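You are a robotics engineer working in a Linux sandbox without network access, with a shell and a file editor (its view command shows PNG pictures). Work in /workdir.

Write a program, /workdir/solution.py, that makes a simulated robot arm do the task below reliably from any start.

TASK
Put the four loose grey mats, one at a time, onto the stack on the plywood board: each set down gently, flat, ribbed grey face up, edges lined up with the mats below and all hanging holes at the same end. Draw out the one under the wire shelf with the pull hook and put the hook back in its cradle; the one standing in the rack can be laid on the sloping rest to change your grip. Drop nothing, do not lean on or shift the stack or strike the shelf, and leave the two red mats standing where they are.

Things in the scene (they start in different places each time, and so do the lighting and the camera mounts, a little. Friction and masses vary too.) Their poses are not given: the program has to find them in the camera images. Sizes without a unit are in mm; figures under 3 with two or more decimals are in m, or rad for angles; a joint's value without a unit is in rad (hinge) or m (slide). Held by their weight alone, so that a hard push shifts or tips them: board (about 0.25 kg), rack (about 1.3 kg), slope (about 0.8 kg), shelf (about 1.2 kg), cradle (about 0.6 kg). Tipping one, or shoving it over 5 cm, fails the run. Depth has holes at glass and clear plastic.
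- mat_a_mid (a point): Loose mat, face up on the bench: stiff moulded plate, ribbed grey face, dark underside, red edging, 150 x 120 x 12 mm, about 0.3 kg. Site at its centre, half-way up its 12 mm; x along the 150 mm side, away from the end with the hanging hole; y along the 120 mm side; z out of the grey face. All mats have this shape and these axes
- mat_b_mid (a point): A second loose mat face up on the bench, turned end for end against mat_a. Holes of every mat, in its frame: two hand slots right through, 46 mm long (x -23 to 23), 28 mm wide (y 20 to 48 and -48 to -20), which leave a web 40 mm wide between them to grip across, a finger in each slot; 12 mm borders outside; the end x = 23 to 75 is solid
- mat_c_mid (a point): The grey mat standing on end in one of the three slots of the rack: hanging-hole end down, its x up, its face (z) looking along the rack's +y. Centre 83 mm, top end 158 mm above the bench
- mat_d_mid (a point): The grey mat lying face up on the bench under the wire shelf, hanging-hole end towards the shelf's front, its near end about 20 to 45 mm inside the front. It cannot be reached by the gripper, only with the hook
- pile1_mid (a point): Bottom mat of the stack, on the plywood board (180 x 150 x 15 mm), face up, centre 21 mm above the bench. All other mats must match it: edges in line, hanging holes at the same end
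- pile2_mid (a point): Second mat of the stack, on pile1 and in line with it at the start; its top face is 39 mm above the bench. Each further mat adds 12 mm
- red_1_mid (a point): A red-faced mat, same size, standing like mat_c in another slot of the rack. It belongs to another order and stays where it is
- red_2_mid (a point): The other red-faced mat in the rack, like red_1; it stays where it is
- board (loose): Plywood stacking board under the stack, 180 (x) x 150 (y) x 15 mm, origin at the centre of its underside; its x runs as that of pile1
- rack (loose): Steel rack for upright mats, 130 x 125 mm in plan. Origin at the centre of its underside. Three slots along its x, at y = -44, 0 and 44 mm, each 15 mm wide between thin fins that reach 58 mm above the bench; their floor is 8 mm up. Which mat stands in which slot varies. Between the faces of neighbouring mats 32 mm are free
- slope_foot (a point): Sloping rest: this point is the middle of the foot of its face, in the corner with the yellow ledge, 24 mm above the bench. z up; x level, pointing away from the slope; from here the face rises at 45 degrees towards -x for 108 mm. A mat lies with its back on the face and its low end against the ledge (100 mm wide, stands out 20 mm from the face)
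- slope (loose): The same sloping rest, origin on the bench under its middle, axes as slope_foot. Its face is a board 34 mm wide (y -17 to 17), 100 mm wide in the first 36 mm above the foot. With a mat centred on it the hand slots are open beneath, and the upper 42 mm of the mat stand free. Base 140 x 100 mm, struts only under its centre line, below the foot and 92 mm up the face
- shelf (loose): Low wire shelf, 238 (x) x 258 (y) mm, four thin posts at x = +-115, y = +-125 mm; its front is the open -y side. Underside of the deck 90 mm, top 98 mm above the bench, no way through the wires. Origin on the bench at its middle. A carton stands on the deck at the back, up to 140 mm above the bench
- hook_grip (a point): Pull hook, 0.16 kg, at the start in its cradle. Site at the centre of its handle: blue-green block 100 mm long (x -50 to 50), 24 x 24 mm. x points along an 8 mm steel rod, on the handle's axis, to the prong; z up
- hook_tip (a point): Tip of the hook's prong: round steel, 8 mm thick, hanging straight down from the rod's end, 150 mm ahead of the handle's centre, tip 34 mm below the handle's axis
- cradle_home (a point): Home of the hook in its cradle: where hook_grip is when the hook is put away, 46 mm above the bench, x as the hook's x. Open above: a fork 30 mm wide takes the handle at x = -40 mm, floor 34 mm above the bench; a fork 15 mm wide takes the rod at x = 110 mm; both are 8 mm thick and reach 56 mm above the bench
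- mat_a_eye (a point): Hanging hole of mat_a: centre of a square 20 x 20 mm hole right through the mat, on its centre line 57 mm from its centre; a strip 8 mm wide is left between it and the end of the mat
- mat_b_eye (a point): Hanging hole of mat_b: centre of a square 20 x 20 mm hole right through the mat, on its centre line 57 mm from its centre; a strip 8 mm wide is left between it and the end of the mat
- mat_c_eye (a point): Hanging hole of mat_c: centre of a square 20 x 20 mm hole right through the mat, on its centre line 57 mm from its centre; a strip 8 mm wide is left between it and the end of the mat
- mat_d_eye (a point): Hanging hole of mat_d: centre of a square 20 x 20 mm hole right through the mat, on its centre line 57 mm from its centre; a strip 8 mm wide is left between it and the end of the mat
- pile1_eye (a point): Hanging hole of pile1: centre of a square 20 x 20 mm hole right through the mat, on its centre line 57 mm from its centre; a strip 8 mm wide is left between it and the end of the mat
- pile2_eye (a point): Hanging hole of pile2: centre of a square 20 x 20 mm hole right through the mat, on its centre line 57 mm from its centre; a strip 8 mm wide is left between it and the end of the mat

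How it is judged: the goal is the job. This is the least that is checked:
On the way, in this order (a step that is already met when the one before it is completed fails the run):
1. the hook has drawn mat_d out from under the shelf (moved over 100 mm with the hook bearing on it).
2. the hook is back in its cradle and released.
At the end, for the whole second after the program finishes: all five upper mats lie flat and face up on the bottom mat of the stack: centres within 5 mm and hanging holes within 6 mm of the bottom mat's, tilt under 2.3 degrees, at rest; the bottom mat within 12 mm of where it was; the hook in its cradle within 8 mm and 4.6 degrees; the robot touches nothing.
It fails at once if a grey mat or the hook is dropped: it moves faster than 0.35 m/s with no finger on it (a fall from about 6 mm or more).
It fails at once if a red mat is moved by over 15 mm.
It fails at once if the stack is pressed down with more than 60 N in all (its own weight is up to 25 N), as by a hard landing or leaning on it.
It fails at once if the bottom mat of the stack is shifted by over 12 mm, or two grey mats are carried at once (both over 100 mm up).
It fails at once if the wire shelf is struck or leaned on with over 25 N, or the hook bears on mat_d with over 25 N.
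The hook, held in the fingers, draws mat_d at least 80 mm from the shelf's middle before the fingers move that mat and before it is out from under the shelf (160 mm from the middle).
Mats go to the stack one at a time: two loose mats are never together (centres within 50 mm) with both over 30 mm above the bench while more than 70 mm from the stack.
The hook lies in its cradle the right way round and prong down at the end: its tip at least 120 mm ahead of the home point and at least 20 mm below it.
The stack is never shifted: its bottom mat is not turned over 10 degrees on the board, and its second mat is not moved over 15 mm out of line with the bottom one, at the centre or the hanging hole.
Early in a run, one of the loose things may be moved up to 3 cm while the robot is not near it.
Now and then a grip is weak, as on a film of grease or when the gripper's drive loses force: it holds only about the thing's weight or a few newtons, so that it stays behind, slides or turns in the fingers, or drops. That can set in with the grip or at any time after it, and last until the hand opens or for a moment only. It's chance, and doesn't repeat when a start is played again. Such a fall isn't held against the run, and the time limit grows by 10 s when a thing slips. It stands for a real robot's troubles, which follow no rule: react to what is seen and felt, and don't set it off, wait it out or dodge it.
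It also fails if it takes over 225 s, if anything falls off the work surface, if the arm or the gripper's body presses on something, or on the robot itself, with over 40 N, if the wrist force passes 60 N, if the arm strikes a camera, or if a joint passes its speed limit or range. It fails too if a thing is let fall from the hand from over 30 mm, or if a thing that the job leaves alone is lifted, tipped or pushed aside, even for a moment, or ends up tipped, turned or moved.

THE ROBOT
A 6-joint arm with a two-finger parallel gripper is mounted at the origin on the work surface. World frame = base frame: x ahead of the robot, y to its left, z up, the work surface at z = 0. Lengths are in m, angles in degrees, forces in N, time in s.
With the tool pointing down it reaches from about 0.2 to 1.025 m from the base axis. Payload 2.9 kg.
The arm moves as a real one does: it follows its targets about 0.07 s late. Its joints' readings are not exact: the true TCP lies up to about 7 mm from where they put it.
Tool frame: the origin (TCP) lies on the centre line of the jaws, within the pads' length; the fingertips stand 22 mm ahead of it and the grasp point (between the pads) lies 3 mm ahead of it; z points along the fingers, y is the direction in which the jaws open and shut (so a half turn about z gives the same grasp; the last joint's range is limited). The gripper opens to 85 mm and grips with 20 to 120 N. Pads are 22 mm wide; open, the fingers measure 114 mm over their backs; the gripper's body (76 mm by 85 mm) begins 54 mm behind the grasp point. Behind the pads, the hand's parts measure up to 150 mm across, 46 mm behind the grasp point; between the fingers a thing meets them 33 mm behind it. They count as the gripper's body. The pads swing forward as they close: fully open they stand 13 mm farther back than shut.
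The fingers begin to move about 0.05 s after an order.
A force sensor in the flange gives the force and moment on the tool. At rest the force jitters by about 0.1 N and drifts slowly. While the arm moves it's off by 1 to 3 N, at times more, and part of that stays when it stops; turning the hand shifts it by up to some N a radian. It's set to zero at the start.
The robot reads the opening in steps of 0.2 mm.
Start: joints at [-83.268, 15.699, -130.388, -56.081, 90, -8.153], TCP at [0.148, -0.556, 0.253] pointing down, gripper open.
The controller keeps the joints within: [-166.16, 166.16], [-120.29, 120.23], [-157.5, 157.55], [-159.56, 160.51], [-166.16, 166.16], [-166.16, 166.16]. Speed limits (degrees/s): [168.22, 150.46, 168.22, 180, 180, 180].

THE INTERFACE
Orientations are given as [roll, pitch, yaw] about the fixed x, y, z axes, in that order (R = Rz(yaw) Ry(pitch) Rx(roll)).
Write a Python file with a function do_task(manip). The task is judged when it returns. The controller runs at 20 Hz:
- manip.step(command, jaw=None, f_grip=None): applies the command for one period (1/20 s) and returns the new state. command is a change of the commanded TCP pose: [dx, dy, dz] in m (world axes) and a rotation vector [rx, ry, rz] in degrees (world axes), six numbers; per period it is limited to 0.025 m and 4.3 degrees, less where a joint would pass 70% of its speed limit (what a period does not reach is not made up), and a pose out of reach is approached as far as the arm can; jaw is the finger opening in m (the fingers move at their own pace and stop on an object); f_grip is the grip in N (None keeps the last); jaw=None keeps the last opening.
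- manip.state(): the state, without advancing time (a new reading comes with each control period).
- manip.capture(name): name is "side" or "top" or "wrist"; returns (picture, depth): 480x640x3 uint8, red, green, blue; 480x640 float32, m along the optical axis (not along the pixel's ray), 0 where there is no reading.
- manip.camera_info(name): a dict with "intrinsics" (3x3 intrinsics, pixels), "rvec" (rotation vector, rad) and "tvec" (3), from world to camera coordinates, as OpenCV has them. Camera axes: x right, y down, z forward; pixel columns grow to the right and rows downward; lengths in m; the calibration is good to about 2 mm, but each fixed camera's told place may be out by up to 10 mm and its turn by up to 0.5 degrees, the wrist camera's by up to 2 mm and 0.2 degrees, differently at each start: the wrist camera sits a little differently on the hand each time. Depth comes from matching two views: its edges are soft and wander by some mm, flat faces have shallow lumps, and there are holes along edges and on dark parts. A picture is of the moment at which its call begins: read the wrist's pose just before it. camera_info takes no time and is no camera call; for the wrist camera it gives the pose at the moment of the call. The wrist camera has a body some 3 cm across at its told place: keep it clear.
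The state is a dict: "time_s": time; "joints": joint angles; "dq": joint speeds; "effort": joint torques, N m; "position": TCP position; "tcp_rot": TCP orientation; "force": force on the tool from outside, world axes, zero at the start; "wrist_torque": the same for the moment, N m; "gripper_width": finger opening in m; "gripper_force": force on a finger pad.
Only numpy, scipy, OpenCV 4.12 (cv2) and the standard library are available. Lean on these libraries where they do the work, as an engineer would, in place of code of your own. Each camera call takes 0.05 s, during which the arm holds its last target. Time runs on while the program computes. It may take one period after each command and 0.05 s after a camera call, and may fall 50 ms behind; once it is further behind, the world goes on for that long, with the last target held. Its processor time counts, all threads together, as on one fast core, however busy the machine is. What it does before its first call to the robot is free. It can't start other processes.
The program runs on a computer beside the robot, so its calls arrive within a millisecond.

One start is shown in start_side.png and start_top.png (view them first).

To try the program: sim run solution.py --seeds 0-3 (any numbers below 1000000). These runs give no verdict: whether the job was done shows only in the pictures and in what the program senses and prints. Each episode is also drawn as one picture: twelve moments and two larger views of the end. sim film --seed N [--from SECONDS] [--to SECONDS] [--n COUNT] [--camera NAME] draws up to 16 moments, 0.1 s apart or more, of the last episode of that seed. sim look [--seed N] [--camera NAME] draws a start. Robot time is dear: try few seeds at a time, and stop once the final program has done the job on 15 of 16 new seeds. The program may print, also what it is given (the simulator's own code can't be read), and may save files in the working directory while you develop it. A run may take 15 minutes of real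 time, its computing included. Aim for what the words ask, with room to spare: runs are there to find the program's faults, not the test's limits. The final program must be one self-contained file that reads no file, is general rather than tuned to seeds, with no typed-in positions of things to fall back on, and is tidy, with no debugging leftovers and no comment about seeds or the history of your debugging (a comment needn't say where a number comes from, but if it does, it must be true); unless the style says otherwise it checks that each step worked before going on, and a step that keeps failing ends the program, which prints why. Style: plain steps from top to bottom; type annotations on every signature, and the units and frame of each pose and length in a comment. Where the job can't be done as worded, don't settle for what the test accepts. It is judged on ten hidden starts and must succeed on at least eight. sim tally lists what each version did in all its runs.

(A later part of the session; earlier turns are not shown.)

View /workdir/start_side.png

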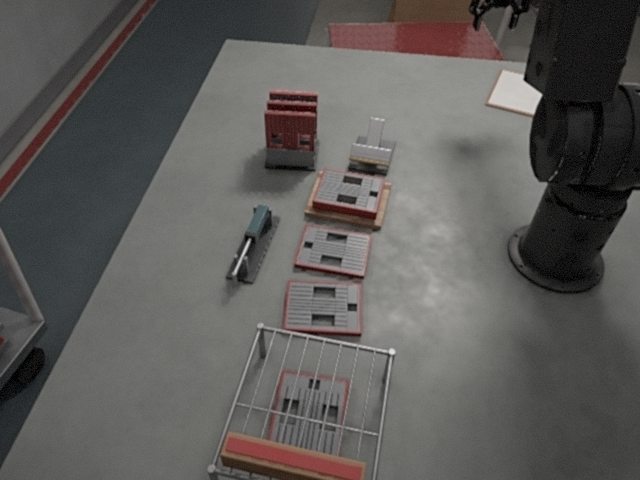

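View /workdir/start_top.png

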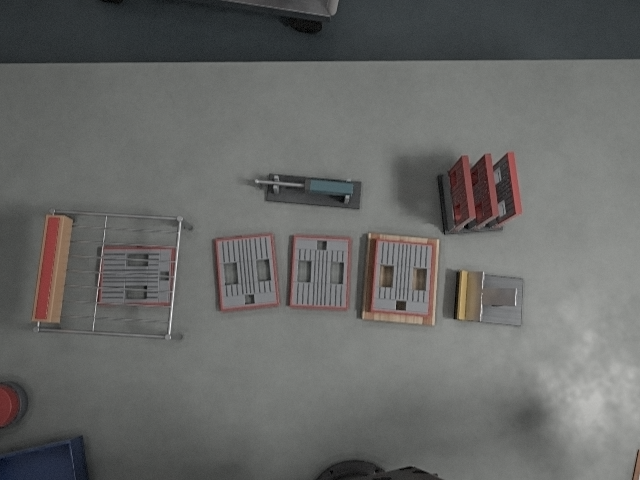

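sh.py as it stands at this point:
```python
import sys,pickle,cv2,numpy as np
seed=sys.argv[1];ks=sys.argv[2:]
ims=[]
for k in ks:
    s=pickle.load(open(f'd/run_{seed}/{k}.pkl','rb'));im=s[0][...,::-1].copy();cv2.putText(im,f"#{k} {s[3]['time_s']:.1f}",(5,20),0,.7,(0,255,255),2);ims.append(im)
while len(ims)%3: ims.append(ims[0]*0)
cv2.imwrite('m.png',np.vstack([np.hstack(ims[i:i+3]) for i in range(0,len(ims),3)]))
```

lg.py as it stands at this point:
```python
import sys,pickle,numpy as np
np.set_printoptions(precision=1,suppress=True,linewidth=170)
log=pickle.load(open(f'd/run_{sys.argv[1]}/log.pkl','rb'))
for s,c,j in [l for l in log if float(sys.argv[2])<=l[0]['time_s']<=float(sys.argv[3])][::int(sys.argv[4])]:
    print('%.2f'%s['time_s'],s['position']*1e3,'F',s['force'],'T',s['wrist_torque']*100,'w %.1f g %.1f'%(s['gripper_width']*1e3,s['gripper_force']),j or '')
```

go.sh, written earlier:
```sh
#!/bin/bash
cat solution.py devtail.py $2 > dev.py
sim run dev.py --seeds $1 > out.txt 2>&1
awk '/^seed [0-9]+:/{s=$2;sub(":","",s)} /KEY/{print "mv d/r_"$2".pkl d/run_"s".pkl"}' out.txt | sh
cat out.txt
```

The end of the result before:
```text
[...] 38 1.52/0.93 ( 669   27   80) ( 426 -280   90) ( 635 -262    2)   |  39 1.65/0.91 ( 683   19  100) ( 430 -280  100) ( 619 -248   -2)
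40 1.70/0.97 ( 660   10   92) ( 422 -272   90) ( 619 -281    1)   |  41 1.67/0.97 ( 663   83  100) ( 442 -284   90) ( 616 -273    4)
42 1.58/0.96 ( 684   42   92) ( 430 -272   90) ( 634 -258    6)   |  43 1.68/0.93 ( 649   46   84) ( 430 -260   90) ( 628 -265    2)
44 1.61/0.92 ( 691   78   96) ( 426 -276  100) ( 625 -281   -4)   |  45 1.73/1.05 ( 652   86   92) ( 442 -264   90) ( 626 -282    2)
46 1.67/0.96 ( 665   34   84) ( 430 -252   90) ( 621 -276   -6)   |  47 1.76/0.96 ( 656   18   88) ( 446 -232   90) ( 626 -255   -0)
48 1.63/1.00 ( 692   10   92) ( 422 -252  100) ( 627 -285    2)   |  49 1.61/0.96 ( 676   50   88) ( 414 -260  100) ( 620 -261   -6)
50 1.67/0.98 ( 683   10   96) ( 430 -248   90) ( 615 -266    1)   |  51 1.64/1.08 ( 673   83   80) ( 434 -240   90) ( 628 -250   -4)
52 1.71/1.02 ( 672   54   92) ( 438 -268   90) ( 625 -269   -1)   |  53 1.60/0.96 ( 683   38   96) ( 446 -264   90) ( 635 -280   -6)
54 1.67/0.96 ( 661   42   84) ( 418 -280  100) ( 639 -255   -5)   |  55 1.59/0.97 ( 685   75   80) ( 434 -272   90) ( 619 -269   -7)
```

```bash
cd /workdir; cat faults.py > f1.py; cat >> f1.py <<'E'
FAULTS=[('put_mat',lambda s,t:_ds(s)<.135),('put_hook_back',lambda s,t:t>.9),('lay_on_slope',lambda s,t:s['position'][0]<.47 and s['position'][2]<.22)]
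E
cat faults.py > f2.py; cat >> f2.py <<'E'
FAULTS=[('put_mat',lambda s,t:s['position'][2]>.17 and t>1.0)]
_gw=Robot.grip_is_weak;_seen=set()
def _weak(self):
    if self.held_width not in _seen: _seen.add(self.held_width);return True
    return _gw(self)
Robot.grip_is_weak=_weak
_sv=survey
def survey(v):
    s=_sv(v);s.stack=shift(.012,.01)@s.stack;return s
E
(./go.sh 41 f1.py A >/dev/null & ./go.sh 53 f2.py B > /dev/null & ./go.sh 36 f1.py C > /dev/null & ./go.sh 31 f2.py D > /dev/null; wait); cat out[ABCD].txt | grep -v "in_hand\|find_held\|touch True\|find_shelf\|look_over"
```

```text
seed 41: ran (137.47 s, 4.67 s of it while the program computed)
  peaks (forces smoothed over 0.04 s; joint_speed as a share of its limit): {'wrist_N': 12.33, 'joint_speed': 0.41}
  printed:
    KEY 42882
       4.5 #2 look_at_mat (492.5 -100.6 43.6 | -0.41 -0.28 5.83) 1.16s
       5.9 #3 look_at_mat (515.2 61.0 16.5 | -0.18 -0.36 -1.42) 0.99s
       INJECT put_mat 10.5333 [0.511 0.031 0.089]
      10.9 s  mat: it slipped out of the fingers
       14.3 #6 search_for_mat (504.8 18.1 36.0 | -19.74 -0.24 5.86) 2.37s
       16.1 #7 look_at_mat (505.8 20.7 36.1 | -19.60 -0.37 5.73) 1.26s
       26.1 #10 look_at_mat (492.4 -100.9 55.7 | -0.38 -0.25 5.89) 1.09s
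      25.8 s  mat stacked, 0.4 mm and 0.1 degrees out of line
       28.1 #11 look_at_mat (479.9 216.3 16.7 | 0.02 0.19 169.99) 1.11s
       42.2 #15 look_at_mat (457.2 187.0 16.5 | -0.50 0.26 111.85) 0.85s
       53.3 #19 look_at_mat (492.4 -101.5 67.7 | -0.39 -0.24 5.84) 0.47s
      53.2 s  mat stacked, 1.1 mm and 0.0 degrees out of line
       58.2 #21 find_lying_hook (669.3 75.1 52.3 | -0.63 0.35 98.75) 0.56s
       INJECT put_hook_back 78.1333 [0.649 0.096 0.108]
      78.5 s  hook: it slipped out of the fingers
       81.1 #26 find_lying_hook (671.9 76.3 52.3 | -0.58 0.37 99.50) 0.51s
      82.5 s  mat drawn out, hook back in its cradle
       84.0 #28 look_at_mat (495.8 257.0 17.1 | -0.57 0.03 89.11) 0.84s
       95.3 #32 look_at_mat (492.3 -101.2 79.8 | -0.41 -0.28 5.85) 0.29s
      95.2 s  mat stacked, 0.9 mm and 0.0 degrees out of line
       96.7 #33 find_slope (452.1 -278.5 28.8 | 0.00 0.00 88.31) 0.06s
       98.5 #34 find_standing_grey_mat (624.3 -223.7 89.7 | -85.80 -90.00 0.00) 0.06s
       103.4 #35 find_pinched_mat (0.4 -6.0 63.9 | -90.00 89.99 180.00) 0.06s
       INJECT lay_on_slope 106.5667 [ 0.449 -0.374  0.212]
       107.7 #36 find_pinched_mat (-0.2 -6.0 92.1 | 90.00 89.72 -0.00) 0.04s
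       118.0 #37 look_at_mat (450.8 -329.2 91.7 | 0.49 -45.15 -92.50) 0.63s
     121.8 s  mat: it slipped out of the fingers
       123.9 #39 look_at_mat (451.2 -329.4 91.7 | 0.52 -45.10 -92.49) 0.49s
       136.1 #43 look_at_mat (491.6 -100.7 91.8 | -0.37 -0.24 5.89) 0.64s
     135.9 s  mat stacked, 0.9 mm and 0.1 degrees out of line
     135.9 s  all four mats are on the stack
seed 41 drawn, picture: /workdir/pics/film_82_41.png
1 run
seed 53: ran (187.64 s, 5.39 s of it while the program computed)
  peaks (forces smoothed over 0.04 s; joint_speed as a share of its limit): {'wrist_N': 12.65, 'joint_speed': 0.42}
  printed:
    KEY 42853
       4.2 #2 look_at_mat (445.1 -101.6 43.1 | -0.21 -0.47 7.61) 0.72s
       6.1 #3 look_at_mat (455.1 215.5 16.3 | 0.10 -0.58 3.13) 0.80s
       6.1 s  the stack has been moved
       7.9 #5 look_at_mat (445.1 -101.7 43.0 | -0.24 -0.50 7.60) 0.58s
       9.9 #6 look_at_mat (455.0 215.5 16.4 | 0.07 -0.58 3.13) 1.05s
      14.1 s  the mat is slipping: putting it back for a fresh grip
       19.8 #10 look_at_mat (455.9 215.2 16.4 | 0.12 -0.57 3.13) 1.19s
       30.6 #14 look_at_mat (445.2 -101.8 55.1 | -0.19 -0.44 7.63) 0.50s
      30.5 s  mat stacked, 0.2 mm and 0.1 degrees out of line
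       31.9 #15 look_at_mat (437.5 48.2 15.8 | 0.05 0.44 -175.24) 0.51s
       46.8 #19 look_at_mat (449.3 138.6 16.1 | -0.31 0.09 106.82) 0.84s
       58.2 #23 look_at_mat (445.2 -102.2 67.1 | -0.22 -0.47 7.62) 0.49s
      58.1 s  mat stacked, 0.6 mm and 0.0 degrees out of line
       63.1 #25 find_lying_hook (682.8 45.7 52.0 | -0.74 0.18 96.46) 0.49s
      68.8 s  hook: it is slipping in the fingers; putting it back for a fresh grip
       77.0 #30 find_lying_hook (682.3 46.7 51.9 | -0.89 0.10 96.15) 0.97s
       108.0 #40 find_lying_hook (682.5 46.3 52.0 | -0.24 0.22 96.22) 0.63s
     109.3 s  mat drawn out, hook back in its cradle
       110.8 #42 look_at_mat (499.7 252.0 16.9 | -0.38 -0.20 87.30) 0.52s
       121.4 #46 look_at_mat (445.4 -102.0 79.2 | -0.25 -0.47 7.59) 0.27s
     121.4 s  mat stacked, 0.8 mm and 0.0 degrees out of line
       122.8 #47 find_slope (445.5 -245.8 28.8 | 0.00 0.00 94.86) 0.09s
       124.6 #48 find_standing_grey_mat (637.0 -307.9 89.5 | -96.30 -90.00 0.00) 0.05s
       129.8 #49 find_pinched_mat (-0.2 -6.0 63.5 | -90.00 89.51 180.00) 0.05s
     129.7 s  rack: it is slipping in the fingers
       134.8 #50 find_standing_grey_mat (637.2 -306.5 89.5 | -96.40 -90.00 0.00) 0.10s
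       140.1 #51 find_pinched_mat (0.3 -6.0 63.5 | -90.00 89.47 180.00) 0.04s
       144.1 #52 find_pinched_mat (-0.0 -6.0 63.4 | -90.00 89.70 -180.00) 0.03s
       154.0 #53 look_at_mat (449.4 -287.1 91.2 | 0.71 -45.47 -85.57) 0.62s
     154.0 s  the stack has been moved
       156.7 #55 look_at_mat (445.4 -102.0 79.2 | -0.22 -0.48 7.60) 0.62s
       159.2 #56 look_at_mat (449.4 -287.0 91.2 | 0.72 -45.46 -85.57) 0.63s
       INJECT put_mat 164.7333 [ 0.445 -0.205  0.199]
     165.1 s  mat: it slipped out of the fingers
       168.2 #59 search_for_mat (458.1 -207.8 81.2 | 11.97 5.28 -17.32) 2.97s
       169.6 #60 look_at_mat (457.5 -208.2 80.6 | 11.90 5.36 -17.32) 0.31s
     173.1 s  mat: it slipped out of the fingers
       174.9 #61 look_at_mat (458.7 -208.6 80.5 | 11.91 5.37 -17.40) 0.45s
       186.2 #64 look_at_mat (445.6 -102.8 91.3 | -0.20 -0.52 7.59) 0.65s
     186.0 s  mat stacked, 0.8 mm and 0.0 degrees out of line
     186.0 s  all four mats are on the stack
seed 53 drawn, picture: /workdir/pics/film_84_53.png
1 run
seed 36: ran (88.02 s, 3.47 s of it while the program computed)
  peaks (forces smoothed over 0.04 s; joint_speed as a share of its limit): {'wrist_N': 8.31, 'joint_speed': 0.41}
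  printed:
    KEY 42877
       4.3 #2 look_at_mat (453.6 -110.0 43.3 | -0.19 -0.59 -1.43) 1.36s
       6.3 #3 look_at_mat (457.1 211.5 16.6 | -0.01 -0.66 10.18) 1.13s
       INJECT put_mat 11.4333 [0.453 0.012 0.087]
      11.8 s  mat: it slipped out of the fingers
       15.3 #6 search_for_mat (452.8 -0.3 43.0 | -14.70 -0.58 -0.81) 2.72s
       17.1 #7 look_at_mat (452.9 1.5 42.7 | -14.24 -0.64 -0.80) 0.62s
       26.8 #10 look_at_mat (453.8 -110.4 55.4 | -0.16 -0.56 -1.43) 0.74s
      26.6 s  mat stacked, 0.6 mm and 0.0 degrees out of line
       28.2 #11 look_at_mat (448.3 76.7 16.1 | 0.09 0.49 179.78) 0.92s
      31.9 s  mat: it slipped out of the fingers
       34.0 #13 look_at_mat (448.5 76.1 16.2 | 0.03 0.47 179.80) 1.10s
       48.4 #17 look_at_mat (465.2 134.5 16.5 | -0.32 -0.00 105.89) 1.11s
       59.8 #21 look_at_mat (453.8 -110.7 67.5 | -0.17 -0.56 -1.43) 0.40s
      59.7 s  mat stacked, 1.0 mm and 0.0 degrees out of line
       64.8 #23 find_lying_hook (668.9 18.2 52.1 | -0.25 0.05 95.12) 0.54s
       INJECT put_hook_back 83.7 [0.636 0.047 0.11 ]
      84.0 s  hook: it slipped out of the fingers
       86.7 #28 find_lying_hook (672.7 21.9 52.1 | -0.33 0.05 95.23) 0.60s
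      86.4 s  stopped: the hook has rolled over, and the hand cannot stand it up
seed 36 drawn, picture: /workdir/pics/film_85_36.png
1 run
seed 31: ran (177.76 s, 5.61 s of it while the program computed)
  peaks (forces smoothed over 0.04 s; joint_speed as a share of its limit): {'wrist_N': 12.54, 'joint_speed': 0.41}
  printed:
    KEY 42866
       4.6 #2 look_at_mat (490.1 -118.1 43.5 | -0.39 -0.44 -0.07) 1.23s
       6.5 #3 look_at_mat (469.9 209.3 16.5 | -0.10 -0.51 -6.57) 0.84s
       6.5 s  the stack has been moved
       8.7 #5 look_at_mat (490.1 -118.2 43.5 | -0.45 -0.41 -0.07) 1.40s
       10.7 #6 look_at_mat (469.8 209.2 16.5 | -0.06 -0.45 -6.58) 1.12s
      15.0 s  the mat is slipping: putting it back for a fresh grip
       20.8 #10 look_at_mat (470.4 208.4 16.5 | -0.10 -0.48 -6.56) 1.02s
       31.8 #14 look_at_mat (490.1 -119.0 55.6 | -0.45 -0.38 -0.02) 0.63s
      31.7 s  mat stacked, 0.9 mm and 0.1 degrees out of line
       33.4 #15 look_at_mat (490.4 77.1 16.2 | 0.27 0.33 175.46) 0.65s
       47.5 #19 look_at_mat (473.2 131.6 16.3 | -0.54 0.19 105.10) 0.85s
       58.7 #23 look_at_mat (490.0 -119.3 67.6 | -0.42 -0.37 -0.04) 0.56s
      58.6 s  mat stacked, 1.2 mm and 0.1 degrees out of line
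       63.4 #25 find_lying_hook (650.8 82.0 51.9 | -0.67 0.13 83.40) 1.07s
      69.0 s  hook: it is slipping in the fingers; putting it back for a fresh grip
       77.6 #30 find_lying_hook (650.9 82.6 51.9 | -1.09 0.18 83.18) 0.59s
       109.5 #40 find_lying_hook (651.0 82.0 51.9 | -0.51 0.13 83.08) 1.02s
     110.8 s  mat drawn out, hook back in its cradle
       112.2 #42 look_at_mat (494.1 252.4 16.9 | -0.65 -0.11 88.22) 0.79s
       123.6 #46 look_at_mat (490.3 -118.8 79.6 | -0.43 -0.41 -0.05) 0.51s
     123.4 s  mat stacked, 1.0 mm and 0.0 degrees out of line
       125.0 #47 find_slope (418.6 -260.2 28.3 | 0.00 0.00 93.57) 0.05s
       126.8 #48 find_standing_grey_mat (640.6 -202.2 89.8 | -87.90 -90.00 0.00) 0.11s
       131.7 #49 find_pinched_mat (-0.2 -6.0 64.1 | -90.00 89.68 -180.00) 0.04s
     131.6 s  rack: it is slipping in the fingers
       136.5 #50 find_standing_grey_mat (640.9 -202.7 89.8 | -87.90 -90.00 0.00) 0.05s
       141.4 #51 find_pinched_mat (-0.4 -6.0 63.9 | -90.00 89.81 -180.00) 0.05s
       145.6 #52 find_pinched_mat (-0.3 -6.0 64.0 | -90.00 89.75 -180.00) 0.05s
       155.6 #53 look_at_mat (419.9 -302.8 91.2 | 0.43 -45.31 -86.94) 0.69s
       INJECT put_mat 161.0083 [ 0.448 -0.209  0.197]
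     161.4 s  mat: it slipped out of the fingers
       163.9 #56 search_for_mat (499.2 -221.9 65.3 | 23.47 10.82 -14.05) 1.14s
       165.5 #57 look_at_mat (499.3 -221.8 63.9 | 23.31 10.90 -13.98) 0.41s
       176.4 #60 look_at_mat (489.2 -118.6 91.6 | -0.43 -0.39 -0.04) 0.40s
     176.3 s  mat stacked, 0.9 mm and 0.0 degrees out of line
     176.3 s  all four mats are on the stack
seed 31 drawn, picture: /workdir/pics/film_83_31.png
1 run
```

```bash
cd /workdir; python3 sh.py 36 28 7 6; python3 lg.py 36 31.4 31.9 2; python3 lg.py 41 121.3 121.8 2; python3 lg.py 53 172.6 173.1 2
```

View /workdir/m.png

```text
31.41 [448.5  76.3  27.2] F [1.1 2.8 0.8] T [ 4.7  7.4 -2.5] w 39.0 g 35.4 
31.51 [448.5  76.3  27.2] F [1.8 2.7 1.4] T [ 1.3  0.1 -1.8] w 39.0 g 35.5 
31.61 [448.5  76.3  27.2] F [1.7 2.7 0.7] T [ 6.8  2.8 -5.3] w 39.0 g 35.4 
31.71 [448.3  76.3  27.3] F [ 2.   2.  -1.4] T [ 2.1 -4.7 -2.5] w 39.6 g 12.0 
31.81 [448.5  76.3  33.4] F [ 2.2  2.3 -2.1] T [ 4.2 -2.  -2.4] w 39.6 g 7.0 
121.33 [ 451.1 -322.1   99.7] F [-0.4 -1.2  0.1] T [36.4  8.5 -2.1] w 38.8 g 36.4 
121.43 [ 451.1 -322.1   99.7] F [ 0.2 -0.8 -0.3] T [47.4 -4.1 -1.3] w 38.8 g 36.4 
121.53 [ 451.1 -322.1   99.7] F [-0.3 -1.4 -0.7] T [48.   0.8 -2.2] w 39.8 g 10.1 
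121.63 [ 451.4 -322.3  101.7] F [-1.4 -1.3 -1.8] T [55.4  5.8 -9.1] w 39.8 g 5.4 
121.73 [ 451.2 -322.2  112.7] F [ 0.4 -1.2 -2. ] T [52.2 -2.1  0.7] w 39.6 g 0.0 
172.60 [ 458.  -210.9   91.4] F [-1.2 -3.7  3.4] T [ -3.9 -11.9  -0.6] w 39.0 g 35.9 
172.70 [ 458.  -210.9   91.4] F [-1.4 -3.5  3.7] T [ -5.2 -10.6  -1.4] w 39.0 g 35.9 
172.80 [ 458.  -210.9   91.3] F [-1.6 -2.8 -0.6] T [-11.2  -6.   -1.5] w 39.6 g 15.9 
172.90 [ 455.9 -209.3   91.6] F [-1.8 -3.8 -2.6] T [-32.6  -3.3  -4.6] w 39.6 g 12.5 
173.00 [ 454.2 -208.   100.8] F [-2.5 -4.3 -1.4] T [-38.7   2.1  -0.7] w 39.6 g 2.8 
173.10 [ 452.8 -206.9  116.8] F [-2.7 -2.1 -0.8] T [-10.6   1.   -3.4] w 24.0 g 0.0 0.054
```

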